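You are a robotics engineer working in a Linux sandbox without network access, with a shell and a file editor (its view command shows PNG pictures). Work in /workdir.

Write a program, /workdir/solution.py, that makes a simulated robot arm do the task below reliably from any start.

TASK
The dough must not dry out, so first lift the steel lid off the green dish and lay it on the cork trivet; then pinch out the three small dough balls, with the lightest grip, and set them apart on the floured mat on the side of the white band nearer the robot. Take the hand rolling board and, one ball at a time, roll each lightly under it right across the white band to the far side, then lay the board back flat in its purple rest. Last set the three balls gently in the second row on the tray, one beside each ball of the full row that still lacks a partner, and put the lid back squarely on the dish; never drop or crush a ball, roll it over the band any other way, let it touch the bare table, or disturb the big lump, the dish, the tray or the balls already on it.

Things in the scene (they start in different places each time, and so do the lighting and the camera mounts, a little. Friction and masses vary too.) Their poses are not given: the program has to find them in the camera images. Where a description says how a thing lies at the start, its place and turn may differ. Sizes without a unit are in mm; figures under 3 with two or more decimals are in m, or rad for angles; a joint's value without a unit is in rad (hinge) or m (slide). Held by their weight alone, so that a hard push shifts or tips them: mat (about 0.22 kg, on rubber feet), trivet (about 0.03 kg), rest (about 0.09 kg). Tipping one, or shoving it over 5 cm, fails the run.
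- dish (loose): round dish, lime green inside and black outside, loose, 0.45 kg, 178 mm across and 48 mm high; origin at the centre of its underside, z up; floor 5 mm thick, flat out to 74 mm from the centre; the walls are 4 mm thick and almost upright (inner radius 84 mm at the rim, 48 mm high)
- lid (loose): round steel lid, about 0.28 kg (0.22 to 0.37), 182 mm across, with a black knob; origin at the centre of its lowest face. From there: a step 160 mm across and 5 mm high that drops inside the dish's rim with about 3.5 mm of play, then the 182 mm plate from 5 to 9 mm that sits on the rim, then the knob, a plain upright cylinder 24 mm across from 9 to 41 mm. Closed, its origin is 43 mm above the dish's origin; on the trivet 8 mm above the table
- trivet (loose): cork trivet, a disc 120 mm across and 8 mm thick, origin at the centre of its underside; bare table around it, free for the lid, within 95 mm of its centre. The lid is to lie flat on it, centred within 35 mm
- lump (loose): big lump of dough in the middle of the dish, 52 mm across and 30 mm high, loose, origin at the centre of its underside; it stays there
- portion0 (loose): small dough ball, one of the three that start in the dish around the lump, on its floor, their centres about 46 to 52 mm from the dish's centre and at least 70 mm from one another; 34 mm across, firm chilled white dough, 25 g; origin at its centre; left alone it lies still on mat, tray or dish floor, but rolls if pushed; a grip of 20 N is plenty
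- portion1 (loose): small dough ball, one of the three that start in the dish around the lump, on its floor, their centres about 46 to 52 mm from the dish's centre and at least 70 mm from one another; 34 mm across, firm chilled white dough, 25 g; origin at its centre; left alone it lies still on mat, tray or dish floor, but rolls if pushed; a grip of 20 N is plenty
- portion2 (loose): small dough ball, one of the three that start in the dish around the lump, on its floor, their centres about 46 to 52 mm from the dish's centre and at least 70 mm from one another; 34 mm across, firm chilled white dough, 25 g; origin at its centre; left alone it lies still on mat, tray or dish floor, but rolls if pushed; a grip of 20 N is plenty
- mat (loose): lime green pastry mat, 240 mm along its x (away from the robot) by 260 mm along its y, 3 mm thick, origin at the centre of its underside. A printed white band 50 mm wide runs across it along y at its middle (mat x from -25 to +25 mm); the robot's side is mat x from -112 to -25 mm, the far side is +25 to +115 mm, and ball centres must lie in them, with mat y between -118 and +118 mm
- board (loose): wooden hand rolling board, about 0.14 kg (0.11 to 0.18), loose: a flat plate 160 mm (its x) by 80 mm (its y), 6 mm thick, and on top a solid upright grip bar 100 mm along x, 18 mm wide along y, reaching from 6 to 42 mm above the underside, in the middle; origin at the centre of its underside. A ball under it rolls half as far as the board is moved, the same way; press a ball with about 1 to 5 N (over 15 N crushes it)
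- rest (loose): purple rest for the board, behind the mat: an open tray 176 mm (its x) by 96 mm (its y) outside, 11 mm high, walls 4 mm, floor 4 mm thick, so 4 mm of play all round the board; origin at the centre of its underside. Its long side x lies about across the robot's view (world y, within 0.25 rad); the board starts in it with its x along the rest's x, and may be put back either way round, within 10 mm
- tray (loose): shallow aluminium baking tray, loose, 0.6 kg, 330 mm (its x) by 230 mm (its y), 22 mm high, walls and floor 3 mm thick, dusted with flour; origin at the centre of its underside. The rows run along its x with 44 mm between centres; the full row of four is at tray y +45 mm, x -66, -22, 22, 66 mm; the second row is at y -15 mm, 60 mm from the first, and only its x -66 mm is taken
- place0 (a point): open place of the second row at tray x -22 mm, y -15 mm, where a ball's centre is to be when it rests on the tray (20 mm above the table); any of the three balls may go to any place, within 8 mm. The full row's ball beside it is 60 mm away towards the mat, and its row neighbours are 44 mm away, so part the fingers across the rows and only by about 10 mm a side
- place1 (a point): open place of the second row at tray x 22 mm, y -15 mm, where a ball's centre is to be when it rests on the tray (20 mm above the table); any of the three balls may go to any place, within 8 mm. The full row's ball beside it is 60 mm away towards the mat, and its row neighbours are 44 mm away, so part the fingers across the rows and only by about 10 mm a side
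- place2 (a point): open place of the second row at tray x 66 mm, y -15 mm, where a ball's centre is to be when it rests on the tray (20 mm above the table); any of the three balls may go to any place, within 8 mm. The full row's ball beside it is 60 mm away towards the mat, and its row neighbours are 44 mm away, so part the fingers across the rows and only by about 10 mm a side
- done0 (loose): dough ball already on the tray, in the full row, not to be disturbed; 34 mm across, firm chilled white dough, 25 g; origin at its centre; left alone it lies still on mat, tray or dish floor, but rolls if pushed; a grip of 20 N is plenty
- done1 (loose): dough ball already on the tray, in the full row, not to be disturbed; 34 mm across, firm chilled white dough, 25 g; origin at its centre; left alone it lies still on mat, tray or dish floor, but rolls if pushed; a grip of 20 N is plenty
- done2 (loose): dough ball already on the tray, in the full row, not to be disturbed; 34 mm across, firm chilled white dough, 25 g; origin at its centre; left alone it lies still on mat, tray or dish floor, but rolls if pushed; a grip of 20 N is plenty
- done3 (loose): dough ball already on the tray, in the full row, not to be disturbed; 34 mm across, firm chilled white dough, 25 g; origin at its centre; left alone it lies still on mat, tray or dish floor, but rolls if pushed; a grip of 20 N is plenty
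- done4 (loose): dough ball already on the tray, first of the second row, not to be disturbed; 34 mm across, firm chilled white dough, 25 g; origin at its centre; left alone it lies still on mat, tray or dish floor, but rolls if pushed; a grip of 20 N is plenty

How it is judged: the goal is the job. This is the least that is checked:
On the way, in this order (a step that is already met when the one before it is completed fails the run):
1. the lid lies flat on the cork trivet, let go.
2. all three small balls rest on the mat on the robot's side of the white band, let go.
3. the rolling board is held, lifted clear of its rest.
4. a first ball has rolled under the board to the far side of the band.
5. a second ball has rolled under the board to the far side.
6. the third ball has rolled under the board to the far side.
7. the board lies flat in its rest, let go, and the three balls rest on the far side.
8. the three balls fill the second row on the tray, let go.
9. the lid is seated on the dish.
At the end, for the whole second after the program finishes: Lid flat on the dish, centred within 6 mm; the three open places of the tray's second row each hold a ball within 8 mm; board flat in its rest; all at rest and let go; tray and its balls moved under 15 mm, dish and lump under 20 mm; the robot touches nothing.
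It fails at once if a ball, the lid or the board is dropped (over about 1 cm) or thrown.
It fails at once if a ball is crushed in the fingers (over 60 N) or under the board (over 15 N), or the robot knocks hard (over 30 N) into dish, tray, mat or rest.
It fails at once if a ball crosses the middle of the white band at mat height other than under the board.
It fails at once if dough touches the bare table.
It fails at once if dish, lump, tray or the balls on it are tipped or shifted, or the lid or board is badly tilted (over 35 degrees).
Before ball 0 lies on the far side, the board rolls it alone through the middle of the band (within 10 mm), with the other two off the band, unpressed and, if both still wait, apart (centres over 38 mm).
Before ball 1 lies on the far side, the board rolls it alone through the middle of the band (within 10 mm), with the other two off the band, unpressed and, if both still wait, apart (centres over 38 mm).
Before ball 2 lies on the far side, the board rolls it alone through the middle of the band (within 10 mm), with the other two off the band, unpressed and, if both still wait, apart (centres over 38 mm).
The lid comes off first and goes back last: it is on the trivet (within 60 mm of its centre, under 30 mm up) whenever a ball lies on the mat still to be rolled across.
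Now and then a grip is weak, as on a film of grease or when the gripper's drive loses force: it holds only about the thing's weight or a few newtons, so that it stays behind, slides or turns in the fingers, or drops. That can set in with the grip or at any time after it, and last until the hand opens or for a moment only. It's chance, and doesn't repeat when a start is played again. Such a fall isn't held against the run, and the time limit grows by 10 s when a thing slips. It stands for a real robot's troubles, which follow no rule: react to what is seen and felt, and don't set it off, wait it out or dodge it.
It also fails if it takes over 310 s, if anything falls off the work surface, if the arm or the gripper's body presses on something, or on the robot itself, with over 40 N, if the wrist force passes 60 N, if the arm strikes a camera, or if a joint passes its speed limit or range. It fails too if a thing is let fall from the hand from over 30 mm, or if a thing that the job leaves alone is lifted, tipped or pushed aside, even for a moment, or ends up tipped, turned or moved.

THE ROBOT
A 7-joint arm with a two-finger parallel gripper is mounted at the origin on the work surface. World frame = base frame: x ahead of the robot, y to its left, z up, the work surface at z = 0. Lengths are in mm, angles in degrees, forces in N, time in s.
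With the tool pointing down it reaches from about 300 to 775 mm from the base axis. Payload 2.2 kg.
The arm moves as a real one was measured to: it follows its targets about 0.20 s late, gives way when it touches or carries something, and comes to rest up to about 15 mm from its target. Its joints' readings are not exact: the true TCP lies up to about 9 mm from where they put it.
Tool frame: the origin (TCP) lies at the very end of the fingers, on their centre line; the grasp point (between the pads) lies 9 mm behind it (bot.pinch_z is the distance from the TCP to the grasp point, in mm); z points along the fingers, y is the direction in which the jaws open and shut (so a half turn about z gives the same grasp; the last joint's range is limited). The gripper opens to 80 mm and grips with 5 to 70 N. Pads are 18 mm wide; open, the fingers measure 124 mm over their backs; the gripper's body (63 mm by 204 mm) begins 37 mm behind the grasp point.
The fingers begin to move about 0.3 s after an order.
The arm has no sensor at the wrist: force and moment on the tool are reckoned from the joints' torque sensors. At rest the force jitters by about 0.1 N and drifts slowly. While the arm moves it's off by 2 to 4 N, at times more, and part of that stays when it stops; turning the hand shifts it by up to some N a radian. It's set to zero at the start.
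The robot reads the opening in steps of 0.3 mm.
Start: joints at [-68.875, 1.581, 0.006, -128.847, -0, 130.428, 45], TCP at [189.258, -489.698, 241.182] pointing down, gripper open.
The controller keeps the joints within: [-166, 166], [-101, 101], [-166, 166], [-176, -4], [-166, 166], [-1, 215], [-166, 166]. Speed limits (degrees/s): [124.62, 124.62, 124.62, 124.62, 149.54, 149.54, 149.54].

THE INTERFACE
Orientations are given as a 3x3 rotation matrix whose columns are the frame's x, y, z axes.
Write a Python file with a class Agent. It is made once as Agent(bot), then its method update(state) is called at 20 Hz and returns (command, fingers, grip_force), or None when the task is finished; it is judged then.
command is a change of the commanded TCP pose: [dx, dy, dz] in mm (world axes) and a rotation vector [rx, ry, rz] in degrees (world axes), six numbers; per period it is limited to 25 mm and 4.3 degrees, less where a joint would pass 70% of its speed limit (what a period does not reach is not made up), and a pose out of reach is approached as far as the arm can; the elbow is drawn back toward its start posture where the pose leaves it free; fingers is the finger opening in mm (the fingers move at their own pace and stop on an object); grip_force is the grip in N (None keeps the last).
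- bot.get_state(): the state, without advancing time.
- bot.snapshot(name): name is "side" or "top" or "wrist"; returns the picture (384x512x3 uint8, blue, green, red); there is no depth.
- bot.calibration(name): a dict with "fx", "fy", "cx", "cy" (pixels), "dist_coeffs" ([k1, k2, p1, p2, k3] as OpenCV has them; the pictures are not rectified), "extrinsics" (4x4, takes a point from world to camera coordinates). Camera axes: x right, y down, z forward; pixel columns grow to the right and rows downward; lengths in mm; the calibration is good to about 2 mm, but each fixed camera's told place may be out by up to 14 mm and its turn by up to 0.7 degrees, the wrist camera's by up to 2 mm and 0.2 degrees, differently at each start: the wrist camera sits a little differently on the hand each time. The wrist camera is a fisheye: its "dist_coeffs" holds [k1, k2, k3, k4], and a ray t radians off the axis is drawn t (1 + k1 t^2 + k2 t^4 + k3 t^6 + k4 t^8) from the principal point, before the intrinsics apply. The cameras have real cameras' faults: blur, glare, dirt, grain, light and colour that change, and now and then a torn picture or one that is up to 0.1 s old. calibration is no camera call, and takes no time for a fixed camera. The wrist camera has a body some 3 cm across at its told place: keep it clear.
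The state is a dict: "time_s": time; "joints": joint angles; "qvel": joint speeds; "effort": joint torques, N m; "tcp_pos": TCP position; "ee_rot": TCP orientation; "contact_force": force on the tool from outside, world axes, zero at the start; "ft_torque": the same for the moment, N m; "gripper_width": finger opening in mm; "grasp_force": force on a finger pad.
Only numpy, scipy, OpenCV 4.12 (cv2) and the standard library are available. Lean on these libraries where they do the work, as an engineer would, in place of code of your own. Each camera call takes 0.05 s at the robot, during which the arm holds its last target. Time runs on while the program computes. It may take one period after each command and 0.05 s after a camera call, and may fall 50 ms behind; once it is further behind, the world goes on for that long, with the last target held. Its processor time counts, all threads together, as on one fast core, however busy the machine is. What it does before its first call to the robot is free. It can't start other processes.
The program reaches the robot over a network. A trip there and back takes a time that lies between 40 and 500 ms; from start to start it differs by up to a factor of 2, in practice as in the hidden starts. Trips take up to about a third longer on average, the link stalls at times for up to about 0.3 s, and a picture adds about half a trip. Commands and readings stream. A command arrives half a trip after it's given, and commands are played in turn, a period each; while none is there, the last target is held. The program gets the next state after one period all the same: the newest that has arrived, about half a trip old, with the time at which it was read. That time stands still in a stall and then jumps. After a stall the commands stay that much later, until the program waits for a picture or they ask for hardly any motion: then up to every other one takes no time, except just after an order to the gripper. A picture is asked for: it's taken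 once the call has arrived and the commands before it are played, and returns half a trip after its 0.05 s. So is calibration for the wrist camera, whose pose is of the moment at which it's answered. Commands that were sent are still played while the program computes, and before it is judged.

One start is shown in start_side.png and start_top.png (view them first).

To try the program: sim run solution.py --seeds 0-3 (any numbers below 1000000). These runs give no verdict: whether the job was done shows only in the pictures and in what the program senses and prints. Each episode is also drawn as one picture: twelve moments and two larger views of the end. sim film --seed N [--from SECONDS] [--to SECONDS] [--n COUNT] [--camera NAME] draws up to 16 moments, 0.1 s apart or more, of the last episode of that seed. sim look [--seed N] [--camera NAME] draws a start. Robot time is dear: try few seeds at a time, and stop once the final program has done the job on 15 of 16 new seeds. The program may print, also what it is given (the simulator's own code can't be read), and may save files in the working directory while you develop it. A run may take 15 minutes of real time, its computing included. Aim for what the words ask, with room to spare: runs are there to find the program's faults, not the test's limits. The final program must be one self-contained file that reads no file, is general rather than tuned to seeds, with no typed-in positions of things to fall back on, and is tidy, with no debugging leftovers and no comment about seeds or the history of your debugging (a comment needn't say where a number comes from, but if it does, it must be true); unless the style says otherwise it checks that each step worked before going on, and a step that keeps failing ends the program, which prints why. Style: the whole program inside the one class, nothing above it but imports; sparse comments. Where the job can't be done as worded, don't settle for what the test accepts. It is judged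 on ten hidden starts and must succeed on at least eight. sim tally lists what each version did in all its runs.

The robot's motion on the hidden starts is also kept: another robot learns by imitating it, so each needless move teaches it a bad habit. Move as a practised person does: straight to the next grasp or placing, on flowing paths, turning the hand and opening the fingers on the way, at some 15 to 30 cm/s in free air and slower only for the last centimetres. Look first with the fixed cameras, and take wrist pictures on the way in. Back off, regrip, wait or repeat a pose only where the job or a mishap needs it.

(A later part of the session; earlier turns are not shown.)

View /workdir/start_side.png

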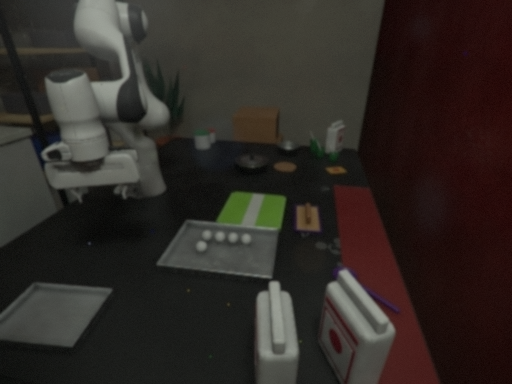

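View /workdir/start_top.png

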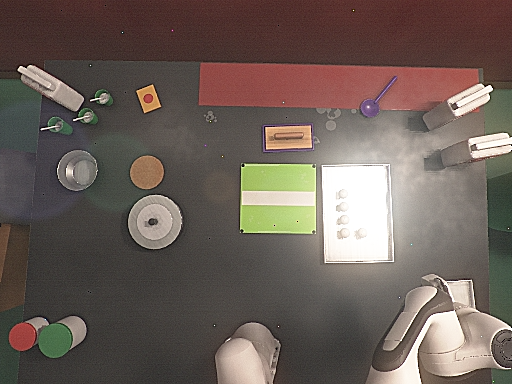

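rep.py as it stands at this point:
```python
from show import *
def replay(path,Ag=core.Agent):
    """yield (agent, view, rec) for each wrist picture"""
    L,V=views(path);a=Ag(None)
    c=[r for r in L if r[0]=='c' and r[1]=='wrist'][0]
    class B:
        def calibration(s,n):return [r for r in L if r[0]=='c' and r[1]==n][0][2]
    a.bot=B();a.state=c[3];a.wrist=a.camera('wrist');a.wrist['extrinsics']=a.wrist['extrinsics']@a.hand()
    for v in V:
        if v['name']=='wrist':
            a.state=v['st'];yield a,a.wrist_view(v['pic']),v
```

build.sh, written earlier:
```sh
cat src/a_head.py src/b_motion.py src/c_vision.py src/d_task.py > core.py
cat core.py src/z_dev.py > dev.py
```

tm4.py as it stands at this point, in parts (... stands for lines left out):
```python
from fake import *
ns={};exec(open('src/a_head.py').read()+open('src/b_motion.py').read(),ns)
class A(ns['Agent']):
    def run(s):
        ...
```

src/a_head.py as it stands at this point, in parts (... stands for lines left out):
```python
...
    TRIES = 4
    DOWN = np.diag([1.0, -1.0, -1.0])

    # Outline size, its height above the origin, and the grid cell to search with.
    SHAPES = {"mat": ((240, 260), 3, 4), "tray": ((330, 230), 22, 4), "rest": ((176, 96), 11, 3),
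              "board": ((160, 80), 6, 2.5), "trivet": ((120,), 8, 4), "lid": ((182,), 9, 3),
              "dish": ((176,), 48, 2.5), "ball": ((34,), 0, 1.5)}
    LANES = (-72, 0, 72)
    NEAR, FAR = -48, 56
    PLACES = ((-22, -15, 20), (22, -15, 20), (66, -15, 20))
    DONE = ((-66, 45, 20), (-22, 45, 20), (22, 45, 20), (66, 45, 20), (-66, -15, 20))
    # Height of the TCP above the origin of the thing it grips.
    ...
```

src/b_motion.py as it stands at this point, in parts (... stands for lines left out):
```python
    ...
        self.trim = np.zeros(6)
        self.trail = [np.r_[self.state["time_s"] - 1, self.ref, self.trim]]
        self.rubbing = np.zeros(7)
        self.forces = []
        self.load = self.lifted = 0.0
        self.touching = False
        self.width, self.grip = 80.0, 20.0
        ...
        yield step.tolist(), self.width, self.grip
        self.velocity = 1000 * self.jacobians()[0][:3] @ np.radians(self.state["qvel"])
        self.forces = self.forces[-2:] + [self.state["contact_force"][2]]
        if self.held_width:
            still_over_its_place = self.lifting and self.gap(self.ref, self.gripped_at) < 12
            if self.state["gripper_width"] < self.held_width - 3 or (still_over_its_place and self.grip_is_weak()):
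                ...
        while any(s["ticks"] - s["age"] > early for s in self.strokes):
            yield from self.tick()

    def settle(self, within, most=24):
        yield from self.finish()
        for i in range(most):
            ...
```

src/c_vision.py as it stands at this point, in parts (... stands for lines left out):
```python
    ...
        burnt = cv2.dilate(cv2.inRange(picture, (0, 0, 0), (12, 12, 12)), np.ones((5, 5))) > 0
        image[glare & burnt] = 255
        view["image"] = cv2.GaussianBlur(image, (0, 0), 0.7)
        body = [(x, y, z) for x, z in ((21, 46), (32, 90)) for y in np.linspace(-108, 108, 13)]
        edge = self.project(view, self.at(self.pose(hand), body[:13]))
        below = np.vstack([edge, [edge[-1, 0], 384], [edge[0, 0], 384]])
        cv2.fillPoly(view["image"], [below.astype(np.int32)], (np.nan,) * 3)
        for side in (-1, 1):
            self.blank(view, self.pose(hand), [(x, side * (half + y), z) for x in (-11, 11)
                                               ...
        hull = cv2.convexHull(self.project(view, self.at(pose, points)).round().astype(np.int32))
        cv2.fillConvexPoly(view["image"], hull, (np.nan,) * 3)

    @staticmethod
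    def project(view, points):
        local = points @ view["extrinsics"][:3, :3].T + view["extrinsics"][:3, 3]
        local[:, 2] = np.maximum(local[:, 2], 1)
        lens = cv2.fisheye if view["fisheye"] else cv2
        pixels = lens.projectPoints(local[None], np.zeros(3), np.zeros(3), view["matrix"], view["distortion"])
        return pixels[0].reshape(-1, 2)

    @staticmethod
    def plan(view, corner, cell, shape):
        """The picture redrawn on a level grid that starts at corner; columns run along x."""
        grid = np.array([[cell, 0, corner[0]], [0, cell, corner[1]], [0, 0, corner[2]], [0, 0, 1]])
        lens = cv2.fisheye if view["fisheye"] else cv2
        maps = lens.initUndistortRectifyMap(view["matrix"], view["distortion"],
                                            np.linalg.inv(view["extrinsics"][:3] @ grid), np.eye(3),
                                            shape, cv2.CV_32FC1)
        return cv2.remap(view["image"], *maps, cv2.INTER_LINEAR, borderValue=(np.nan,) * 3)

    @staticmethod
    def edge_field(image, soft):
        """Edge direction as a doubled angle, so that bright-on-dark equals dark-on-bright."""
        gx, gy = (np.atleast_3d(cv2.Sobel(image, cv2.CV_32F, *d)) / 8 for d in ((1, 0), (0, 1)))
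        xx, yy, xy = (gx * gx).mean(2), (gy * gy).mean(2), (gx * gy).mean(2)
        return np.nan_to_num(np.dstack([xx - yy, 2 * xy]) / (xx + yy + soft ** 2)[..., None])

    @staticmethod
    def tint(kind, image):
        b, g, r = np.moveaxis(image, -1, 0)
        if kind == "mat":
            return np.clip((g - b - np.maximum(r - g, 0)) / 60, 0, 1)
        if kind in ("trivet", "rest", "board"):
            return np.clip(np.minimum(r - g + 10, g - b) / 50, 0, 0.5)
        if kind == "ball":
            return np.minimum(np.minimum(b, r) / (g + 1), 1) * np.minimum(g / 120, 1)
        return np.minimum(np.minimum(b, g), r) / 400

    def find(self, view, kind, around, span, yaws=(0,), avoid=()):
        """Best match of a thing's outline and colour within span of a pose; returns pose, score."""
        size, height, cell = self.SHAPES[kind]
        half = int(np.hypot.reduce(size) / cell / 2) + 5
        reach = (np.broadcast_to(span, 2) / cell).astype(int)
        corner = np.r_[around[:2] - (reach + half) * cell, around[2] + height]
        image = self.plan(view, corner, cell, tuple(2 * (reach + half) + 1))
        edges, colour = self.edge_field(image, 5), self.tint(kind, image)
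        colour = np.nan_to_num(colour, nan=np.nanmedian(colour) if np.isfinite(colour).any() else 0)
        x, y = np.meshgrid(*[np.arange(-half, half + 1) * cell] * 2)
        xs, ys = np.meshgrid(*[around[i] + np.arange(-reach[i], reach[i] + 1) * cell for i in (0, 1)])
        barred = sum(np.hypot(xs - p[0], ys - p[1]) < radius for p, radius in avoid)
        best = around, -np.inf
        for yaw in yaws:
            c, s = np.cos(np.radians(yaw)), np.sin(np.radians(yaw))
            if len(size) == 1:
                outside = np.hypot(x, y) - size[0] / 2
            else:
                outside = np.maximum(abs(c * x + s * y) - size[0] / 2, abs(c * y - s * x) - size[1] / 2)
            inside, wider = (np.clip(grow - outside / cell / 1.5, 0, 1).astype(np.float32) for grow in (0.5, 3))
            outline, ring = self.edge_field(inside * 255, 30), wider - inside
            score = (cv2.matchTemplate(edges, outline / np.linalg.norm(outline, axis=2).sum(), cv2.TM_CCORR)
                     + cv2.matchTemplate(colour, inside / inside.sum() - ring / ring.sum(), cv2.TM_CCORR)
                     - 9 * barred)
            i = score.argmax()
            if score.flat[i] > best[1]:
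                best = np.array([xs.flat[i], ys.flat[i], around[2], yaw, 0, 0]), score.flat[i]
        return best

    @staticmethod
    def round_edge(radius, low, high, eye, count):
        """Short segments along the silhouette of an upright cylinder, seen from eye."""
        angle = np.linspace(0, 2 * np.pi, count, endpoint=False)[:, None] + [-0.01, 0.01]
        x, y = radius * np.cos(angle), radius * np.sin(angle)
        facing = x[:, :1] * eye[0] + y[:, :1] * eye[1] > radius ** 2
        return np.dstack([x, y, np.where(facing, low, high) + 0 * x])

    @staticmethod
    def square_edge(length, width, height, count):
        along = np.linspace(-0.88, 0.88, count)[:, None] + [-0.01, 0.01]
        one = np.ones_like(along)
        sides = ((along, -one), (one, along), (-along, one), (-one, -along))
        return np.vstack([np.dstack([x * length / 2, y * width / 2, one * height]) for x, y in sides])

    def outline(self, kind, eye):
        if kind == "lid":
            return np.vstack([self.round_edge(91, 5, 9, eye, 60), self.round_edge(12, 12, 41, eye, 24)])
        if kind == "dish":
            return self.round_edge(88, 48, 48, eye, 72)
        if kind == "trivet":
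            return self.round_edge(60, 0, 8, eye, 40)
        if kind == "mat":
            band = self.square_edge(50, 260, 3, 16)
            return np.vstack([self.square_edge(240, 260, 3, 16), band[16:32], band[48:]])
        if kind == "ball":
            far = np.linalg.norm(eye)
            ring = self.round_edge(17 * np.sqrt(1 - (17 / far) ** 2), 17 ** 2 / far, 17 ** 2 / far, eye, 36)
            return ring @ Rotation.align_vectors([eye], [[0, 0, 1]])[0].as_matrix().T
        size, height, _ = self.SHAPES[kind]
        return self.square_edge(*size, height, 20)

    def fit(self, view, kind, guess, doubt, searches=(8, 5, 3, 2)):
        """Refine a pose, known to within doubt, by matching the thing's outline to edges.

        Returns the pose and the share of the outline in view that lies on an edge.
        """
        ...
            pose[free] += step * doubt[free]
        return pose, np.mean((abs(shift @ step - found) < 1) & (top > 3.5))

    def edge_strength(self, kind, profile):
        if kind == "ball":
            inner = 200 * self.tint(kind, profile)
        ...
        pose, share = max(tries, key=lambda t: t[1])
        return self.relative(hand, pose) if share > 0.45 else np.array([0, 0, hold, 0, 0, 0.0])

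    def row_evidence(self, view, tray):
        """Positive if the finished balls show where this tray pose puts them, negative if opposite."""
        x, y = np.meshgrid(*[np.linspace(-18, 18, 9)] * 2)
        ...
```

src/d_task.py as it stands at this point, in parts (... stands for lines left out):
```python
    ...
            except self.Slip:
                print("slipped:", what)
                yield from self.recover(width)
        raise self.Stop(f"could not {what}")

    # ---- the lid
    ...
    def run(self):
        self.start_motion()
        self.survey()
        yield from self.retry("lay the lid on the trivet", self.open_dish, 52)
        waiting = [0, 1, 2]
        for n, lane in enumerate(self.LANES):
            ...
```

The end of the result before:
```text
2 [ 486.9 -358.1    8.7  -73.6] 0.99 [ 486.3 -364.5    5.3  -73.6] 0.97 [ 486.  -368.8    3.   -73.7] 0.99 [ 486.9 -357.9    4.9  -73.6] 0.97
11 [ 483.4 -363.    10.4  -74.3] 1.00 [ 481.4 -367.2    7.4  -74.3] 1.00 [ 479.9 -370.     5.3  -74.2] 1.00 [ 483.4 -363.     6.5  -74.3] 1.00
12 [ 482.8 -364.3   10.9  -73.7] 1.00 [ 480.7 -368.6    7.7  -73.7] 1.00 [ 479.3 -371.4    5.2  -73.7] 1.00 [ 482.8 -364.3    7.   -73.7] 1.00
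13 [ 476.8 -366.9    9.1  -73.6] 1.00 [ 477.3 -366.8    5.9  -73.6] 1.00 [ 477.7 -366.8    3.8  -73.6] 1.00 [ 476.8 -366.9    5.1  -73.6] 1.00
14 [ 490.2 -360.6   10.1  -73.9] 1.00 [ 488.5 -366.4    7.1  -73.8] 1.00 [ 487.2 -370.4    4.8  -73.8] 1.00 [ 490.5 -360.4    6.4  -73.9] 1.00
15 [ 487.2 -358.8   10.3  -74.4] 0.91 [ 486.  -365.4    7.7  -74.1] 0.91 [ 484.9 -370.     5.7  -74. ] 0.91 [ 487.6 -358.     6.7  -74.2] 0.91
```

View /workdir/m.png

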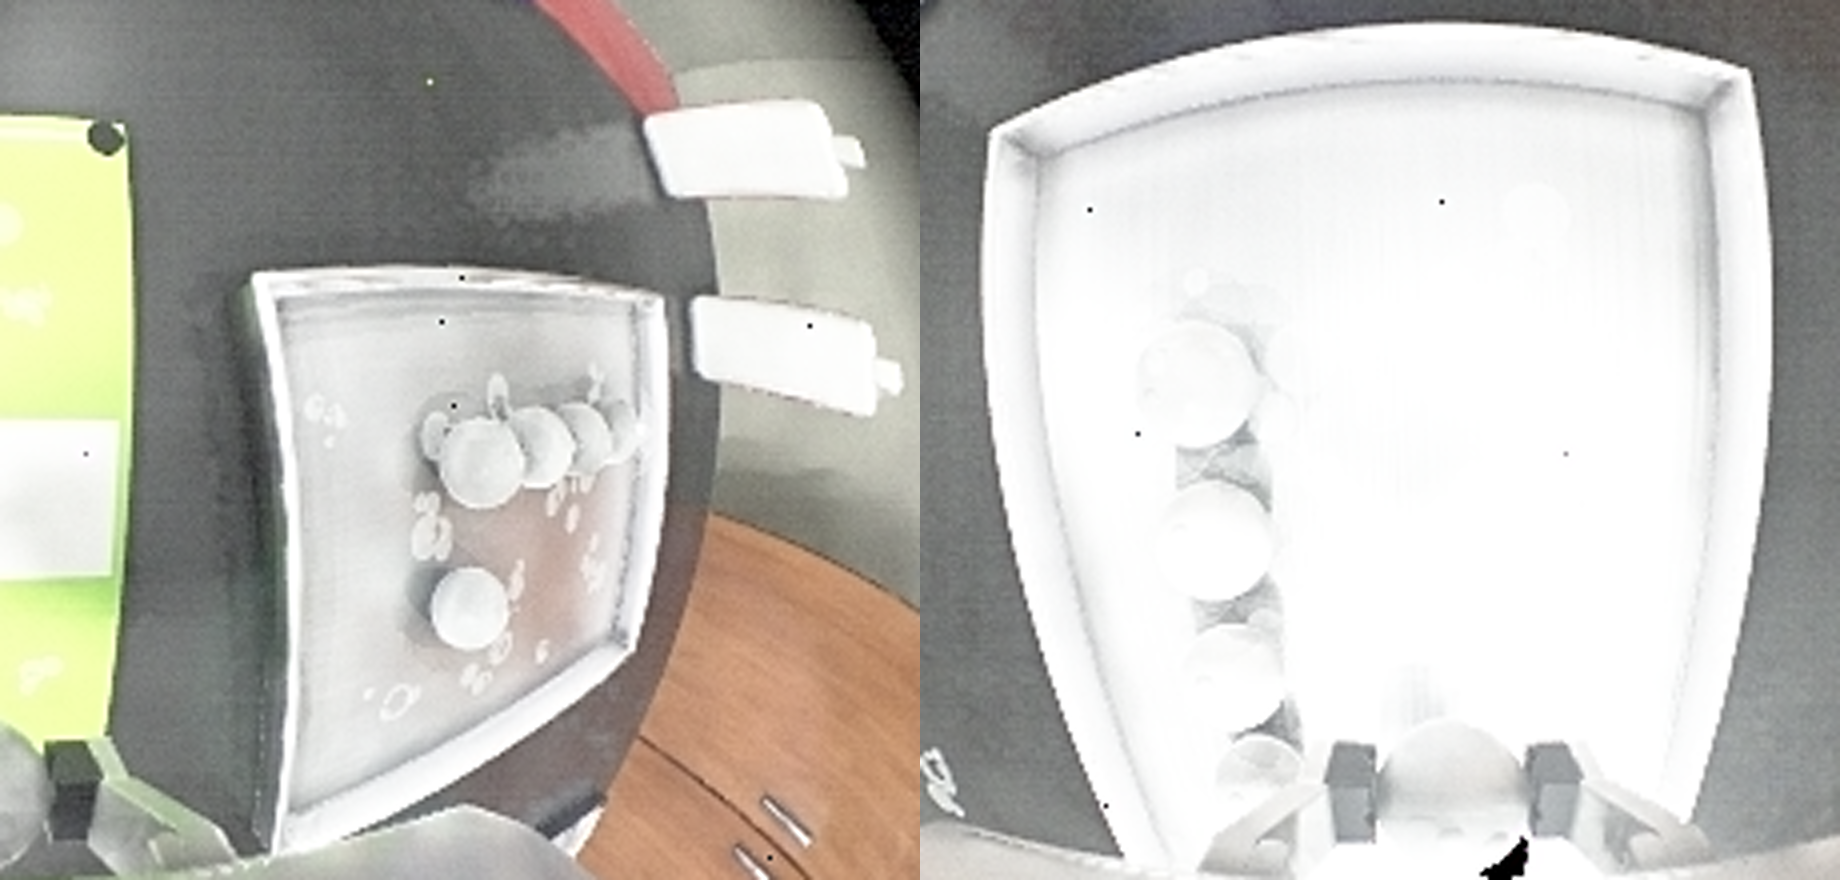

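```bash
cd /workdir; python3 - <<'E'
s=open('src/a_head.py').read()
s=s.replace('"tray": ((330, 230), 22, 4)','"tray": ((338, 238), 22, 4)').replace('"dish": ((176,), 48, 2.5), "ball": ((34,), 0, 1.5)}','"dish": ((175,), 48, 2.5)}')
s=s.replace("# Outline size, its height above the origin, and the grid cell to search with.","# Visible outline, its height above the origin, and the grid cell to search with.")
open('src/a_head.py','w').write(s)

s=open('src/b_motion.py').read()
a=s.index('        if self.held_width:');b=s.index('    @staticmethod\n    def eased')
s=s[:a]+'''        if self.held_width and self.state["gripper_width"] < self.held_width - 3:
            raise self.Slip

'''+s[b:]
a=s.index('    def settle')
s=s[:a]+'''    def rise(self, height, clear):
        """Start upward; returns the ticks until clear of the height is gained."""
        ticks = self.stroke([0, 0, height], 200)
        ramp = self.strokes[-1]["ramp"]
        return next(i for i in range(ticks + 1) if height * self.eased(i / ticks, ramp) >= clear - 1) - 2

    def travel(self, target, over=0.0, clear=0.0, speed=280, width=None):
        """Start one arc to the target: up by clear before moving across, passing at height over."""
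        height = max(over, target[2], self.goal[2] + clear) - self.goal[2]
        delay = max(0, self.rise(height, clear)) if height > 0 else 0
        end = self.stroke((target - self.goal) * [1, 1, 0, 1, 1, 1], speed, delay)
        drop = np.array([0, 0, target[2] - self.goal[2], 0, 0, 0])
        self.stroke(drop, 150, max(delay, end - (9 if over or clear else self.duration(drop, 150)[0])))
        yield from self.wait(delay + 2)
        self.width = width or self.width

    def observe(self, measure, pictures=3):
        """On arriving, take wrist pictures until measure gives a result; returns view and result."""
        yield from self.finish()
        for _ in range(20):
            yield from self.tick()
            if np.linalg.norm(self.velocity) < 40 and np.linalg.norm(self.state["tcp_pos"] - self.goal[:3]) < 10:
                break
        for left in reversed(range(pictures)):
            view = self.look()
            result = measure(view)
            if result is not None or not left:
                return view, result
            yield from self.wait(3)

    def descend(self, target):
        """Line up early and come down; returns the ticks that takes."""
        step = target - self.goal
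        lining = self.stroke(step * [1, 1, 0, 1, 1, 1], 120)
        return self.stroke([0, 0, step[2]], 130, max(0, lining - 7))

    def touch_down(self, target, reach=6):
        """Lower the held thing until its support stops it; returns how far above target that was."""
        braking = self.descend(self.raised(target, min(12, self.goal[2] - target[2]))) - 6
        creep, forces = 0.0, []
        while self.goal[2] > target[2] - reach - 4 or self.strokes:
            braking -= 1
            if braking < 0:
                creep = min(creep + 0.25, np.interp(self.ref[2] - target[2], [3, 10], [0.7, 1.3]))
                self.goal[2] -= creep
            yield from self.tick()
            above = self.state["tcp_pos"][2] - target[2]
            forces.append(self.state["contact_force"][2])
            self.touching = above < 2
            self.free_force = np.percentile(forces[-12:], 30)
            stalled = self.velocity[2] > -5 and self.state["tcp_pos"][2] > self.ref[2] + 3
            if len(forces) > 8 and stalled and forces[-1] > self.free_force + (1.4 if above < 7 else 3.5):
                break
        self.halt()
        self.goal[2] = self.state["tcp_pos"][2] - 1
        self.touching = True
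        return self.state["tcp_pos"][2] - target[2]

    def seat(self, target):
        """Lower the lid or board into its recess; if it catches on the rim, circle till it drops."""
        caught = yield from self.touch_down(target)
        print("seat", round(caught, 1))
        if caught < 2.8:
            return True
        centre = self.goal.copy()
        self.load -= 3
        for i in range(70):
            self.goal[:2] = centre[:2] + min(9, 0.3 * i) * np.array([np.cos(0.17 * i), np.sin(0.17 * i)])
            yield from self.tick()
            if self.state["tcp_pos"][2] < centre[2] - 1.5:
                break
        self.load += 3
        self.stroke(self.state["tcp_pos"] - self.goal[:3], 60)
        return (yield from self.touch_down(np.r_[self.goal[:2], target[2:]])) < 2.8

    # ---- fingers

    def grip_is_weak(self):
        return self.state["grasp_force"] < 0.75 * self.grip

    def pick_up(self, target, size, force, weight, height, clear):
        """Come down, grip and start to lift; a grip that fades at once is taken afresh."""
        self.stroke([0, 0, -10], 30, max(0, self.descend(self.raised(target, 10)) - 7))
        opening, free = self.width, self.forces[-1]
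        for late in range(200):
            if not self.strokes and (self.gap(self.state["tcp_pos"], target) < 3.5 or late > 50):
                break
            yield from self.tick()
            if self.forces[-1] > free + 10:
                raise self.Slip
        for _ in range(self.TRIES):
            yield from self.close(size, force)
            self.load, self.gripped_at = weight, self.pose(self.hand())
            for _ in range(self.rise(height, clear)):
                yield from self.tick()
                if self.grip_is_weak():
                    break
            else:
                return
            print("weak grip, taking it afresh")
            self.halt()
            yield from self.touch_down(target, reach=-1)
            yield from self.release(min(opening, size + 12))
            self.goal[2] = target[2]
        raise self.Stop("the grip keeps fading")

    def close(self, size, force):
        opening, widths = self.state["gripper_width"], []
        self.width, self.grip = 0.0, force
        for _ in range(40):
            yield from self.tick()
            widths.append(self.state["gripper_width"])
            self.touching = widths[-1] < size + 4
            gripping = self.state["grasp_force"] > 0.2 * force and np.ptp(widths[-3:]) < 0.6
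            if widths[-1] < size - 4 or (widths[-1] < opening - 2 and gripping):
                break
        self.touching = False
        if abs(widths[-1] - size) > 4:
            raise self.Slip
        self.held_width = widths[-1]

    def release(self, width):
        self.held_width, self.load, self.width = None, 0.0, width
        for _ in range(30):
            yield from self.tick()
            if self.state["gripper_width"] > width - 7:
                break
        self.touching = False

'''
s=s.replace('''    @staticmethod
    def gap(''','''    @staticmethod
    def raised(pose, rise):
        return pose + [0, 0, rise, 0, 0, 0]

    @staticmethod
    def gap(''').replace("        self.forces = []\n","        self.forces = [0.0]\n")
open('src/b_motion.py','w').write(s)

s=open('src/c_vision.py').read()
s=s.replace('''        if kind == "ball":
            return np.minimum(np.minimum(b, r) / (g + 1), 1) * np.minimum(g / 120, 1)
''','').replace('round_edge(88,','round_edge(87.5,')
s=s.replace('''        body = [(x, y, z) for x, z in ((21, 46), (32, 90)) for y in np.linspace(-108, 108, 13)]
        edge = self.project(view, self.at(self.pose(hand), body[:13]))
        below = np.vstack([edge, [edge[-1, 0], 384], [edge[0, 0], 384]])
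''','''        edge = self.project(view, self.at(self.pose(hand), [(19, y, 46) for y in np.linspace(-108, 108, 13)]))
        below = np.vstack([edge, [edge[-1, 0], len(image)], [edge[0, 0], len(image)]])
''')
a=s.index('    def edge_strength');b=s.index('    def row_evidence')
s=s[:a]+'''    @staticmethod
    def edge_strength(kind, profile):
        """Strength of the edge at each step of profiles that run outward."""
        change = profile[:, 2:] - profile[:, :-2]
        if kind == "ball":
            return abs(change @ [0.11, 0.59, 0.3]) + np.maximum(change @ [-1.5, 1.5, 0], 0)
        if kind == "rest":
            return np.maximum(change @ [-0.7, 1, -0.3], 0)
        return np.linalg.norm(change, axis=2) / np.sqrt(3)

    def locate(self, view, kind, guess, span, turn=0, height=5):
        """Find a thing lying level near its guessed pose and measure it; None if it is not there."""
        rough, score = self.find(view, kind, guess, span, guess[3] + np.arange(-turn, turn + 1, 3))
        tilt = 0.6 * (kind in ("mat", "tray"))
        pose, share = self.fit(view, kind, rough, [6, 6, height, 3 * (len(self.SHAPES[kind][0]) > 1), tilt, tilt])
        self.note(view, kind, guess, rough, score, pose, share)
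        return self.level(pose, 0, pose[3]) if share > 0.45 else None

    def locate_askew(self, view, kind, guess, span):
        """The same for a lid or board that fell, and may lie at any height, turned or tilted."""
        yaws = guess[3] + (np.arange(-90, 90, 6) if kind == "board" else np.zeros(1))
        fits = []
        for height in (4, 24, 44):
            rough, score = self.find(view, kind, self.level(guess, self.mat[2] + height - guess[2]), span, yaws)
            fits.append(self.fit(view, kind, rough, [10, 10, 12, 6 * (kind == "board"), 8, 8], (14, 10, 7, 5, 3, 2)))
            self.note(view, kind, guess, rough, score, *fits[-1])
        pose, share = max(fits, key=lambda f: f[1])
        if np.linalg.norm(pose[4:]) < 3:
            pose[4:] = 0
        return pose if share > 0.5 and np.linalg.norm(pose[4:]) < 32 else None

    def measure_hold(self, view, kind):
        """The hand's pose on the lid or board it grips, which may have slid or swung."""
        hand, best = self.pose(view["hand"]), (None, 0.37)
        for sunk, pitch in ((0, 0), (10, 0), (4, 12), (4, -12)):
            guess = self.moved(self.moved(hand, [0, 0, 9, 0, pitch, 0]), [0, 0, -9 - self.hold[2] - sunk])
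            pose, share = self.fit(view, kind, guess, [4, 2, 4, kind == "board", 3, 0])
            self.note(view, kind, guess, guess, 0, pose, share)
            if share > best[1] + 0.08:
                best = self.relative(hand, pose), share
            if share > 0.8:
                break
        hold = best[0]
        if hold is not None and abs(hold[4]) < 2.5 and abs(hold[2] - self.hold[2]) < 3.5:
            hold[[2, 4]] = self.hold[2], 0
        return hold

    def find_ball(self, view, around, span, avoid=()):
        """The roundest white thing of a ball's size within span; returns its pose and score."""
        steps = np.arange(-span, span + 1, 2.0 if span < 100 else 3.5)
        centres = np.array([(around[0] + x, around[1] + y, around[2]) for x in steps for y in steps])
        allowed = self.gap(centres.T, around) <= span
        for spot, radius in avoid:
            allowed &= self.gap(centres.T, spot) > radius
        if not allowed.any():
            return around, 0.0
        centres = centres[allowed]
        side = np.cross(centres - np.linalg.inv(view["extrinsics"])[:3, 3], [1, 0, 0])
        pixels = self.project(view, centres)
        rims = self.project(view, centres + 17 * side / np.linalg.norm(side, axis=1, keepdims=True))
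        angle = np.linspace(0, 2 * np.pi, 24, endpoint=False)
        c, s = np.cos(angle), np.sin(angle)
        spokes = np.linalg.norm(rims - pixels, axis=1)[:, None, None] * np.c_[c, s]

        def sample(image, reach):
            probes = (pixels[:, None] + reach * spokes).astype(np.float32)
            return np.moveaxis(cv2.remap(image, probes, None, cv2.INTER_LINEAR, borderValue=(np.nan,) * 4), -1, 0)

        light_and_green = cv2.transform(view["image"], np.array([[0.11, 0.59, 0.3], [-2, 2, 0]]))
        lx, gx, ly, gy = sample(np.dstack(cv2.spatialGradient(light_and_green) if False else
                                          [cv2.Sobel(light_and_green, cv2.CV_32F, *d) / 8 for d in ((1, 0), (0, 1))]), 1)
        light, green = lx * c + ly * s, gx * c + gy * s
        total = lx ** 2 + ly ** 2 + gx ** 2 + gy ** 2
        radial = (2 * light ** 2 + green * abs(green) + green ** 2 - total) / (total + 1.5)
        score = np.nansum(radial, axis=1) / np.maximum(np.isfinite(radial).sum(1), 18)
        inside = np.nan_to_num(sample(view["image"], 0.5), nan=200).mean(2)
        score -= 1.5 * np.maximum(1 - inside.min(0) / (inside.max(0) + 1) - 0.15, 0)
        score -= np.maximum(0.55 - inside.mean(0) / np.nanpercentile(view["image"][::8, ::8], 98), 0)
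        return self.level(centres[score.argmax()]), score.max()

    def locate_ball(self, view, around, span, avoid=()):
        rough, score = self.find_ball(view, around, span, avoid)
        pose, share = self.fit(view, "ball", rough, [2, 2, 0, 0, 0, 0], (2, 2))
        self.note(view, "ball", around, rough, score, pose, share)
        return pose if score > 0.4 else None

    def shows_green(self, view, ball):
        """Whether the mat or the dish's floor shows where the ball should be."""
        probes = self.project(view, ball[:3] + np.array([(x, y, 0) for x in (-6, 0, 6) for y in (-6, 0, 6)]))
        b, g, _ = cv2.remap(view["image"], probes[None].astype(np.float32), None, cv2.INTER_LINEAR)[0].mean(0)
        return b < 0.68 * g

'''+s[b:]
s=s.replace('''np.dstack(cv2.spatialGradient(light_and_green) if False else
                                          [cv2.Sobel(light_and_green, cv2.CV_32F, *d) / 8 for d in ((1, 0), (0, 1))]), 1)''','''np.dstack(slopes), 1)''').replace('''        lx, gx, ly, gy =''','''        slopes = [cv2.Sobel(light_and_green, cv2.CV_32F, *d) / 8 for d in ((1, 0), (0, 1))]
        lx, gx, ly, gy =''')
open('src/c_vision.py','w').write(s)
E
cat > src/d_task.py <<'E'
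    # ---- the scene

    def scan(self, view, kinds):
        """Find the kinds of thing anywhere within reach; returns those that were not clear."""
        unclear = []
        for kind in kinds:
            around, span = self.level(self.WORKSPACE, 43 * (kind == "lid")), (240, 560)
            if kind == "rest":
                around, span = self.moved(self.mat, [240, 0, 0]), (70, 160)
            yaws = {"mat": range(-12, 13, 3), "rest": range(72, 109, 3), "tray": range(-90, 90, 6)}
            taken = [(self.mat, 170), (self.rest, 100), (self.tray, 170)] if kind not in yaws else []
            pose, score = self.find(view, kind, around, span, yaws.get(kind, [0]), taken)
            if kind in ("mat", "tray"):
                pose = self.fit(view, kind, pose, [5, 5, 0, 4, 0, 0], (4, 2))[0]
            setattr(self, kind, pose)
            if score < (0.6 if view["fisheye"] else 0.7):
                unclear.append(kind)
        return unclear

    def survey(self):
        self.wrist = self.camera("wrist")
        self.wrist["extrinsics"] = self.wrist["extrinsics"] @ self.hand()
        top = self.fixed_view("top")
        unclear = self.scan(top, ("mat", "rest", "tray", "trivet", "lid"))
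        self.row_votes = 0 if "tray" in unclear else self.row_evidence(top, self.tray)
        if unclear:
            yield from self.travel(self.level(self.WORKSPACE + np.array([-100, 0, 230])))
            _, found = yield from self.observe(lambda view: None if self.scan(view, unclear) else True)
            if not found:
                raise self.Stop(f"could not find the {' and the '.join(unclear)}")
        print(self.mat, self.rest, self.trivet, self.tray, self.lid, self.row_votes, unclear)

    def approach(self, target, width):
        """Bring the empty hand to the target, first up and out from whatever it is down beside."""
        yield from self.travel(target, clear=32 * (self.goal[2] < self.mat[2] + 68), width=width)

    def keep_at(self, what, done, attempt, moves=1):
        """Repeat attempt until done() holds, with a few tries to spare for mishaps."""
        for _ in range(moves + self.TRIES):
            if done():
                return
            try:
                yield from attempt()
            except self.Slip:
                print("lost the grip while trying to", what)
                yield from self.note_loss()
        if not done():
            raise self.Stop(f"could not {what}")

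    def note_loss(self):
        """Stop, open the hand, and remember about where the thing was lost."""
        where = self.pose(self.hand())
        if self.handling in ("lid", "board"):
            pose = getattr(self, self.handling)
            setattr(self, self.handling, np.r_[where[:2], pose[2], self.goal[3], 0, 0])
        else:
            self.ruled_out = self.ruled_out + [where] if self.held_width is None else []
            self.balls[self.handling][:2] = where[:2]
        self.astray.add(self.handling)
        self.halt()
        self.goal[2] = max(self.goal[2], where[2])
        yield from self.release(50)

    def look_down_on(self, spot, measure):
        """Raise the wrist camera over a spot, for a wide view."""
        yaw = self.nearest_yaw(self.goal[3], spot, self.goal[3], 10)
        target = self.moved(self.level(spot, self.mat[2] + 150 - spot[2], yaw), [-25, 0, 0])
        target[:2] *= min(1, 720 / np.linalg.norm(target[:2]))
        yield from self.approach(target, 50)
        return (yield from self.observe(measure))

    def sight(self, kind, yaw, width):
        """Hover over the lid or the board and measure it, searching first if it has strayed."""
        pose = getattr(self, kind)
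        if kind not in self.astray:
            guess = self.level(pose, 0, yaw)
            yield from self.approach(self.raised(guess, 72), width)
            view, found = yield from self.observe(lambda v: self.locate(v, kind, guess, 36, 6 * (kind == "board")))
            if found is not None:
                return view, found
        _, pose = yield from self.look_down_on(pose, lambda v: self.locate_askew(v, kind, self.level(pose, 0, yaw), 130))
        if pose is None:
            raise self.Stop(f"could not find the {kind}")
        if kind == "board":
            pose = self.moved(pose, [0, 0, 0, self.nearest_yaw(pose[3], pose, yaw) - pose[3]])
        yield from self.approach(self.moved(pose, [0, 0, 76]), width)
        view, closer = yield from self.observe(lambda v: self.locate_askew(v, kind, pose, 20))
        self.astray.discard(kind)
        return view, pose if closer is None else closer

    # ---- the lid

    def open_dish(self):
        yaw = np.degrees(np.arctan2(self.lid[1], self.lid[0])) - 20
        view, lid = yield from self.sight("lid", yaw, 50)
        if self.dish is None:
            shift = self.level(lid - self.lid)
            self.mat, self.rest, self.tray, self.trivet = (
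                pose + shift for pose in (self.mat, self.rest, self.tray, self.trivet))
            trivet = self.locate(view, "trivet", self.trivet, 30, height=1)
            self.trivet = self.trivet if trivet is None else trivet
            self.dish, self.closed_height = self.level(lid, -43), lid[2]
        self.lid, self.handling = lid, "lid"
        yield from self.pick_up(self.moved(lid, [0, 0, self.LID_HOLD]), 24, 40, 2.8,
                                max(28, self.closed_height + 24 - lid[2]), max(28, self.closed_height + 8 - lid[2]))
        away = (self.trivet - self.dish)[:2]
        spot = self.level(self.trivet, 8, yaw)
        spot[:2] += away / np.linalg.norm(away) * np.clip(198 - np.linalg.norm(away), 0, 15)
        yield from self.travel(self.raised(spot, self.LID_HOLD + 58))
        yield from self.finish(3)
        print("touch", (yield from self.touch_down(self.raised(spot, self.LID_HOLD))))
        yield from self.release(46)
        self.lid = spot
        yield from self.approach(self.level(self.dish, 95, yaw), 52)
        view, balls = yield from self.observe(self.look_into_dish, 5)
        lid = self.locate(view, "lid", spot, 30)
        if lid is not None and self.gap(lid, self.trivet) > 28:
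            self.lid = lid
        elif balls is None:
            raise self.Stop("could not find three balls in the dish")
        else:
            self.balls = balls

    def look_into_dish(self, view):
        dish = self.locate(view, "dish", self.dish, 16, height=2)
        self.dish = self.dish if dish is None else dish
        balls = []
        for _ in range(3):
            taken = [(self.dish, 38)] + [(ball, 32) for ball in balls]
            balls.append(self.locate_ball(view, self.level(self.dish, 22), 66, taken))
            if balls[-1] is None:
                return None
        return balls

    def close_dish(self):
        heading = np.degrees(np.arctan2(*(self.dish - self.trivet)[1::-1]))
        yaw = min((self.nearest_yaw(heading + side, self.dish, self.nearest_yaw(heading + side, self.dish, 45), 5)
                   for side in (-85, 85)), key=lambda y: abs(y - self.goal[3]))
        view, lid = yield from self.sight("lid", yaw, 50)
        self.lid, self.handling = lid, "lid"
        yield from self.pick_up(self.moved(lid, [0, 0, self.LID_HOLD]), 24, 40, 2.8,
                                max(28, self.closed_height + 22 - lid[2]), max(28, self.closed_height + 14 - lid[2]))
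        self.hold = self.relative(self.gripped_at, lid) * [0, 0, 1, 0, 0, 0]
        # Short of the dish, its rim shows beside the lid.
        place = np.r_[self.dish[:2], self.closed_height, yaw, 0, 0]
        short = self.raised(place, self.LID_HOLD + 22)
        short[:2] -= 48 * np.array([np.cos(np.radians(heading)), np.sin(np.radians(heading))])
        yield from self.travel(short, speed=240)
        view, hold = yield from self.observe(lambda v: self.measure_hold(v, "lid"))
        hold = self.hold if hold is None else hold
        held = self.pose(view["hand"] @ np.linalg.inv(self.frame(hold)))
        self.blank(view, held, self.round_edge(93, 9, 9, (0, 0), 40)[:, 0])
        dish, share = self.fit(view, "dish", self.dish, [6, 6, 0.5, 0, 0, 0], (6, 4, 3, 2))
        self.note(view, "dish", self.dish, self.dish, 0, dish, share)
        print("hold", hold, dish - self.dish, share)
        if share > 0.6 and self.gap(dish, self.dish) < 15:
            place[:2] = dish[:2]
        target = self.moved(place, hold)
        yield from self.travel(self.raised(target, 18), speed=150)
        yield from self.finish(2)
        seated = yield from self.seat(target)
        yield from self.release(50)
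        yield from self.approach(self.raised(place, 72), 50)
        _, lid = yield from self.observe(lambda v: self.locate(v, "lid", place, 30))
        self.lid = place if lid is None else lid
        self.closed = self.gap(self.lid, place) < (9 if seated else 4) and (seated or lid is not None)
        print("lid", self.lid - place, seated)

    # ---- the balls

    def on_mat(self, i):
        return self.relative(self.balls[i][:3], self.mat)[:2]

    def can_roll(self, i):
        x, y = self.on_mat(i)
        lane_free = all(abs(self.on_mat(j)[1] - y) > 52 or abs(self.on_mat(j)[1]) > 140 for j in range(3) if j != i)
        return i not in self.astray and -66 < x < 36 and abs(y) < 88 and lane_free

    def is_across(self, i):
        x, y = self.on_mat(i)
        return i in self.rolled and i not in self.astray and 36 <= x < 108 and abs(y) < 112

    def resting(self, ball):
        """The ball at the height of whatever lies under it."""
        def over(pose, length, width):
            return (abs(self.relative(ball[:3], pose)[:2]) < [length / 2, width / 2]).all()

        supports = ((self.gap(ball, self.dish) < 84, self.dish[2] + 5), (self.gap(ball, self.lid) < 88, self.lid[2] + 11),
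                    (over(self.rest, 170, 90), self.mat[2] + 10), (over(self.tray, 330, 230), self.tray[2] + 3),
                    (over(self.mat, 240, 260), self.mat[2] + 3), (True, self.mat[2]))
        return self.level([*ball[:2], 17 + next(height for under, height in supports if under)])

    def taken(self, i):
        """Spots (point, radius) where ball i cannot be."""
        others = [(ball, 28) for j, ball in enumerate(self.balls) if j != i and j not in self.astray]
        return others + [(p, 28) for p in self.at(self.tray, self.DONE)] + [(self.dish, 36)]

    def check_balls(self, view, which):
        """Follow balls that have moved, and mark those that are gone."""
        for i in set(which) - self.astray:
            ball = self.locate_ball(view, self.balls[i], 22, self.taken(i))
            if ball is None and self.shows_green(view, self.balls[i]):
                ball = self.locate_ball(view, self.balls[i], 110, self.taken(i))
                if ball is None:
                    self.astray.add(i)
            if ball is not None and self.gap(ball, self.balls[i]) > 0.05 * self.gap(ball, self.goal):
                self.balls[i] = ball

    def find_strays(self):
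        for i in sorted(self.astray & {0, 1, 2}):
            spot = self.level(self.balls[i], self.mat[2] + 20 - self.balls[i][2])
            barred = self.taken(i) + [(p, 12) for p in self.ruled_out[1:]] + [(self.lid, 30)]
            sightings = []

            def at_rest(view):
                sightings.append(self.locate_ball(view, spot, 260, barred))
                last = sightings[-2:]
                still = len(last) == 2 and all(p is not None for p in last) and self.gap(*last) < 3
                return last[1] if still else None

            view, ball = yield from self.look_down_on(spot, at_rest, 8)
            if ball is None:
                ball = self.locate_ball(self.fixed_view("top"), self.level(self.WORKSPACE, 20), 400, barred)
            if ball is None or not 300 < np.linalg.norm(ball[:2]) < 775:
                raise self.Stop("could not find a fallen ball within reach")
            self.balls[i] = self.resting(ball)
            self.astray.discard(i)
            self.check_balls(view, {0, 1, 2} - {i})

    def ball_grip(self, i, wanted_yaw):
        """The hand pose and opening for ball i that leave the fingers room, turning little."""
        ball = self.balls[i]
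        walls = ((self.dish, self.round_edge(86, 0, 0, (0, 0), 120)), (self.tray, self.square_edge(327, 227, 0, 60)),
                 (self.rest, self.square_edge(172, 92, 0, 30)))
        discs = np.array([(*p[:2], radius - 11) for p, radius in self.taken(i)]
                         + [(*p[:2], 3) for pose, edge in walls for p in self.at(pose, edge[:, 0])])
        options = []
        for yaw in wanted_yaw + np.arange(-90, 90, 5):
            c, s = np.cos(np.radians(yaw)), np.sin(np.radians(yaw))
            x, y = ((discs[:, :2] - ball[:2]) @ [[c, -s], [s, c]]).T
            yaw = self.nearest_yaw(yaw, ball, wanted_yaw)
            for width, shift in ((52, 0), (44, 0), (44, 4), (44, -4)):
                outside = np.maximum([abs(x - shift) - 10, abs(abs(y) - width / 2 - 10) - 10], 0)
                room = (np.hypot(*outside) - discs[:, 2]).min()
                cost = -min(room, 7) + 0.02 * abs(yaw - wanted_yaw) + 0.5 * (52 - width + abs(shift))
                options.append((cost, yaw, shift, width))
        _, yaw, shift, width = min(options)
        return self.moved(self.level(ball, self.BALL_HOLD, yaw), [shift, 0, 0]), width

    def take_ball(self, i, wanted_yaw, just_seen=False):
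        """Pick up ball i; False if it is not where it was thought to be."""
        target, width = self.ball_grip(i, wanted_yaw)
        in_dish = self.gap(target, self.dish) < 84
        yield from self.approach(self.raised(target, 60), width)
        if just_seen:
            yield from self.finish(4)
        else:
            view, ball = yield from self.observe(lambda v: self.locate_ball(v, self.balls[i], 24, self.taken(i)), 2)
            if ball is None and self.shows_green(view, self.balls[i]):
                self.astray.add(i)
                return False
            if ball is not None:
                self.balls[i] = ball
                target, self.width = self.ball_grip(i, target[3])
        self.handling = i
        yield from self.pick_up(target, 34, 5, 0.25, 62 if in_dish else 58, 50 if in_dish else 36)
        self.ruled_out = []
        return True

    def set_down(self, i, spot, yaw):
        print("touch", (yield from self.touch_down(self.level(spot, self.BALL_HOLD, yaw))))
        yield from self.release(48)
        self.balls[i] = self.level(spot)

    def not_laid_out(self):
        return [i for i in range(3) if not self.can_roll(i) and not self.is_across(i)]

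    def ball_to_mat(self):
        yield from self.find_strays()
        if not self.not_laid_out():
            return
        i = min(self.not_laid_out(), key=lambda j: abs(self.ball_grip(j, self.goal[3])[0][3] - self.goal[3]))
        just_seen, self.just_seen = self.just_seen, False
        if not (yield from self.take_ball(i, self.goal[3], just_seen)):
            return
        used = [y for x, y in (self.on_mat(j) for j in range(3) if j != i) if abs(x) < 125 and abs(y) < 135]
        lane = max(self.LANES, key=lambda y: min([60] + [abs(y - other) for other in used]))
        yaw = self.goal[3] + np.clip(self.mat[3] - self.goal[3], -40, 40)
        yield from self.travel(self.level(self.at(self.mat, [self.NEAR, lane, 20]), 45, yaw), over=self.goal[2])
        if "mat" not in self.measured:
            view, mat = yield from self.observe(lambda v: self.locate(v, "mat", self.mat, 36, 3))
            if mat is None:
                raise self.Stop("could not see the mat")
            self.mat = mat
            self.measured.add("mat")
            tray = self.locate(view, "tray", self.tray, 30, 3)
            self.row_votes += 0 if tray is None else self.row_evidence(view, tray)
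        yield from self.finish(6)
        yield from self.set_down(i, self.at(self.mat, [self.NEAR, lane, 20]), yaw)
        self.rolled.discard(i)

    def placed(self):
        """Which ball fills which place of the second row."""
        return {i: n for i in set(range(3)) - self.astray for n, place in enumerate(self.at(self.tray, self.PLACES))
                if self.gap(self.balls[i], place) < 6}

    def ball_to_tray(self):
        yield from self.find_strays()
        waiting = set(range(3)) - set(self.placed())
        if not waiting:
            return
        i = min(waiting, key=lambda j: self.gap(self.balls[j], self.tray))
        place = self.PLACES[min(set(range(3)) - set(self.placed().values()))]
        yaw = self.nearest_yaw(self.tray[3], self.tray, 0)
        if not (yield from self.take_ball(i, yaw)):
            return
        yield from self.travel(self.level(self.at(self.tray, place), 45, yaw), over=self.goal[2])
        if "tray" not in self.measured:
            view, tray = yield from self.observe(lambda v: self.locate(v, "tray", self.tray, 36, 3))
            if tray is None:
                raise self.Stop("could not see the tray")
            self.tray = tray
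            self.measured.add("tray")
            print("votes", self.row_votes, self.row_evidence(view, tray))
        yield from self.finish(3)
        yield from self.set_down(i, self.at(self.tray, place), yaw)
        if len(waiting) == 1:
            yield from self.inspect_tray(yaw)

    def inspect_tray(self, yaw):
        yield from self.approach(self.level(self.at(self.tray, [0, -15, 100]), 0, yaw), 50)
        view, tray = yield from self.observe(lambda v: self.locate(v, "tray", self.tray, 16), 1)
        if tray is None:
            return
        for i in range(3):
            expected = self.moved(tray, self.relative(self.balls[i], self.tray))
            ball = self.locate_ball(view, expected, 16)
            print("tray", None if ball is None else self.relative(ball, tray)[:2])
        for p in self.at(tray, self.DONE):
            self.locate_ball(view, self.level(p), 12)

    # ---- the board

    def roll_balls(self):
        yield from self.keep_at("set the balls out on the mat", lambda: not self.not_laid_out(), self.ball_to_mat, 3)
        if self.board is None:
            self.board = self.raised(self.rest, 4)
        view, board = yield from self.sight("board", self.nearest_yaw(self.board[3], self.board, self.goal[3]), 44)
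        if "rest" not in self.measured or self.gap(board, self.rest) < 40:
            guess = self.rest if "rest" in self.measured else self.level(board, -4, board[3])
            rest = self.locate(view, "rest", guess, 20 if "rest" in self.measured else 6, height=0.3)
            self.rest = guess if rest is None else rest
            self.measured.add("rest")
        self.board, self.handling, self.board_home = board, "board", False
        yield from self.pick_up(self.moved(board, [0, 0, self.BOARD_HOLD]), 18, 60, 1.4,
                                max(32, self.mat[2] + 59 - board[2]), 30)
        self.hold = self.relative(self.gripped_at, board) * [0, 0, 1, 0, 0, 0]
        for _ in range(3 + self.TRIES):
            waiting = [i for i in range(3) if not self.is_across(i)]
            if not waiting or self.not_laid_out():
                break
            if not (yield from self.roll(min(waiting, key=lambda i: (self.on_mat(i)[0] < -36, self.on_mat(i)[1])))):
                break
        yield from self.return_board()

    def carry_board(self, target, over):
        clear = 14 * (self.goal[2] < self.mat[2] + 48 + self.BOARD_HOLD)
        yield from self.travel(target, over=over, clear=clear, speed=260)
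        view, hold = yield from self.observe(lambda v: self.measure_hold(v, "board"))
        hold = self.hold if hold is None else hold
        held = self.pose(view["hand"] @ np.linalg.inv(self.frame(hold)))
        self.blank(view, held, self.square_edge(162, 82, 6, 9)[:, 0] * [1, 1, 1])
        print("hold", hold, self.hold[2])
        return view, hold

    def roll(self, i):
        """Roll ball i to the far side; False if the board has to be gripped afresh."""
        x, y = self.on_mat(i)
        turn = self.nearest_yaw(self.mat[3], self.mat, self.goal[3]) - self.mat[3]
        # The board moves twice as far as the ball, which passes under its middle half way.
        start = self.moved(self.mat, [x - (self.FAR - x) / 2, y, 37, turn])
        view, hold = yield from self.carry_board(self.raised(start, self.BOARD_HOLD + 22), 0)
        self.check_balls(view, {0, 1, 2} - {i})
        if self.grip_is_weak() or abs(hold[4]) > 4 or hold[2] > self.hold[2] + 7 or abs(hold[0]) > 10:
            return False
        if self.not_laid_out() or any(j != i and not self.is_across(j) and self.on_mat(j)[0] > -36 for j in range(3)):
            return True
        touched = yield from self.touch_down(self.moved(start, hold))
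        print("touch", touched)
        if abs(touched) > 6.5:
            return False
        origin, weight, press, idle, sound = self.state["tcp_pos"], self.load, self.PRESS, 0, True
        self.stroke(self.at(self.mat, [2 * (self.FAR - x), 0, 0]) - self.mat[:3], 100, 2)
        while idle < 6:
            felt = np.mean(self.forces) - self.free_force
            press = np.clip(press + 0.1 * (self.PRESS - felt), -3, 9)
            self.load = weight - press
            yield from self.tick()
            if sound and (abs(self.state["tcp_pos"][2] - origin[2]) > 4.5 or felt > 9):
                sound = False
                self.halt()
            idle += not self.strokes
            self.balls[i] = self.level(self.at(self.mat, [x + self.gap(self.state["tcp_pos"], origin) / 2, y, 20]))
        self.load, self.touching = weight, False
        self.rolled.add(i)
        return sound

    def return_board(self):
        place = self.level(self.rest, 4, self.nearest_yaw(self.rest[3], self.rest, self.goal[3]))
        view, hold = yield from self.carry_board(self.raised(place, self.BOARD_HOLD + 40), self.mat[2] + self.BOARD_HOLD + 59)
        self.check_balls(view, self.rolled)
        self.board_home = yield from self.seat(self.moved(place, hold))
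        yield from self.release(42)
        self.board = place

    # ---- the job

    def run(self):
        self.start_motion()
        self.dish = self.board = self.handling = None
        self.balls, self.ruled_out = [], []
        self.astray, self.measured, self.rolled = set(), set(), set()
        self.board_home = self.closed = False
        self.just_seen = True
        yield from self.survey()
        yield from self.keep_at("lay the lid on the trivet", lambda: self.balls, self.open_dish)
        yield from self.keep_at("roll the balls across the band",
                                lambda: self.board_home and all(map(self.is_across, range(3))), self.roll_balls)
        if self.row_votes < 0:
            self.tray = self.moved(self.tray, [0, 0, 0, 180])
        yield from self.keep_at("fill the second row", lambda: len(self.placed()) == 3, self.ball_to_tray, 3)
        yield from self.keep_at("put the lid back", lambda: self.closed, self.close_dish)
        print("done")
E
python3 - <<'E'
s=open('/workdir/src/d_task.py').read()
s=s.replace("def look_down_on(self, spot, measure):","def look_down_on(self, spot, measure, pictures=3):").replace("return (yield from self.observe(measure))","return (yield from self.observe(measure, pictures))")
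open('/workdir/src/d_task.py','w').write(s)
s=open('/workdir/src/a_head.py').read()
s=s.replace("    NEAR, FAR = -48, 56\n","    NEAR, FAR, PRESS = -48, 56, 3.0\n    WORKSPACE = (520, 0, 0)\n")
open('/workdir/src/a_head.py','w').write(s)
E
sh build.sh
cat > t2.py <<'E'
from rep import *
import sys,time
for i,(a,view,v) in enumerate(replay(sys.argv[1])):
    for n in v['notes']:
        if n[2]=='ball' and n[3][2]>0:
            if i==1: continue
            a.note=lambda v,k,g,r,sc,p,sh:print(i,g[:2],'->',(p-g)[:2],(p-r)[:2],f'{sc:.2f} {sh:.2f}',a.shows_green(view,g),round(time.process_time()-t,3))
            t=time.process_time();a.locate_ball(view,n[3],22)
E
OMP_NUM_THREADS=1 python3 t2.py d/r16226112.pkl
```

```text
3 [446.4 245.2] -> [-3.4 -0.1] [ 0.6 -0.1] 0.20 0.06 False 0.017
4 [422.3 329.8] -> [ 2.6 -3.5] [0.6 0.5] 0.95 0.97 False 0.014
5 [431.2 -86.9] -> [-10.  14.] [0. 0.] 0.19 0.00 False 0.012
5 [424.9  57. ] -> [ 1.7 -8.7] [ 3.7 -0.7] 0.52 0.81 False 0.017
5 [428.1 -15. ] -> [ -2.8 -10.3] [ 3.2 -0.3] 0.67 0.94 False 0.016
6 [431.2 -86.9] -> [-2. -8.] [0. 0.] 0.42 0.00 False 0.011
6 [424.9  57. ] -> [-0.1 -7.7] [1.9 0.3] 0.66 0.89 False 0.013
6 [428.1 -15. ] -> [-3.8 -9.3] [2.2 0.7] 0.75 0.83 False 0.013
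7 [424.9  57. ] -> [-0.1 -0.8] [-0.1 -0.8] 0.64 0.83 False 0.016
7 [428.1 -15. ] -> [-3.2 -0.7] [ 0.8 -0.7] 0.54 0.56 False 0.016
8 [535.1 -82.4] -> [2.5 5. ] [ 0.5 -1. ] 0.98 1.00 False 0.015
8 [424.9  57. ] -> [1.1 0.9] [-0.9 -1.1] 0.52 0.75 False 0.013
9 [535.1 -82.4] -> [3.7 5.2] [-0.3  1.2] 0.98 1.00 False 0.016
9 [532.  -10.4] -> [-0.4  3.6] [-0.4 -0.4] 0.99 1.00 False 0.016
10 [535.1 -82.4] -> [-2.  0.] [0. 0.] 0.13 0.00 False 0.011
10 [528.8  61.5] -> [-6.8 -4.3] [-0.8 -0.3] 0.40 0.53 False 0.013
10 [532.  -10.4] -> [-2.3 -7.1] [3.7 0.9] 0.44 0.56 False 0.013
11 [535.1 -82.4] -> [-1.5  0.7] [ 0.5 -1.3] 0.62 0.64 False 0.016
11 [528.8  61.5] -> [-22.   0.] [0. 0.] 0.00 0.00 False 0.012
11 [532.  -10.4] -> [-4.7 -2.5] [-0.7 -0.5] 0.22 0.68 False 0.016
12 [533.5 -81.8] -> [-2.9 -0.7] [-0.9 -0.7] 0.72 0.56 False 0.015
12 [528.8  61.5] -> [  2. -18.] [0. 0.] 0.10 0.00 False 0.008
12 [532.  -10.4] -> [-8.  -4.9] [ 0.  -0.9] 0.32 0.61 False 0.014
14 [532.  -10.4] -> [-0.3 -2.7] [-0.3 -0.7] 0.58 0.50 False 0.016
14 [ 456.  -349.7] -> [13.5  9.2] [1.5 1.2] 0.75 0.86 False 0.013
14 [528.8  61.5] -> [ 2.  -2.5] [ 0.  -0.5] 0.35 0.59 False 0.012
15 [528.8  61.5] -> [0.5 1.9] [ 0.5 -2.1] 0.53 0.53 False 0.015
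15 [ 456.  -349.7] -> [11.5  5.7] [3.5 1.7] 0.50 0.79 False 0.016
15 [ 468.5 -391.9] -> [14.2  8.2] [ 0.2 -3.8] 0.24 0.42 False 0.017
```

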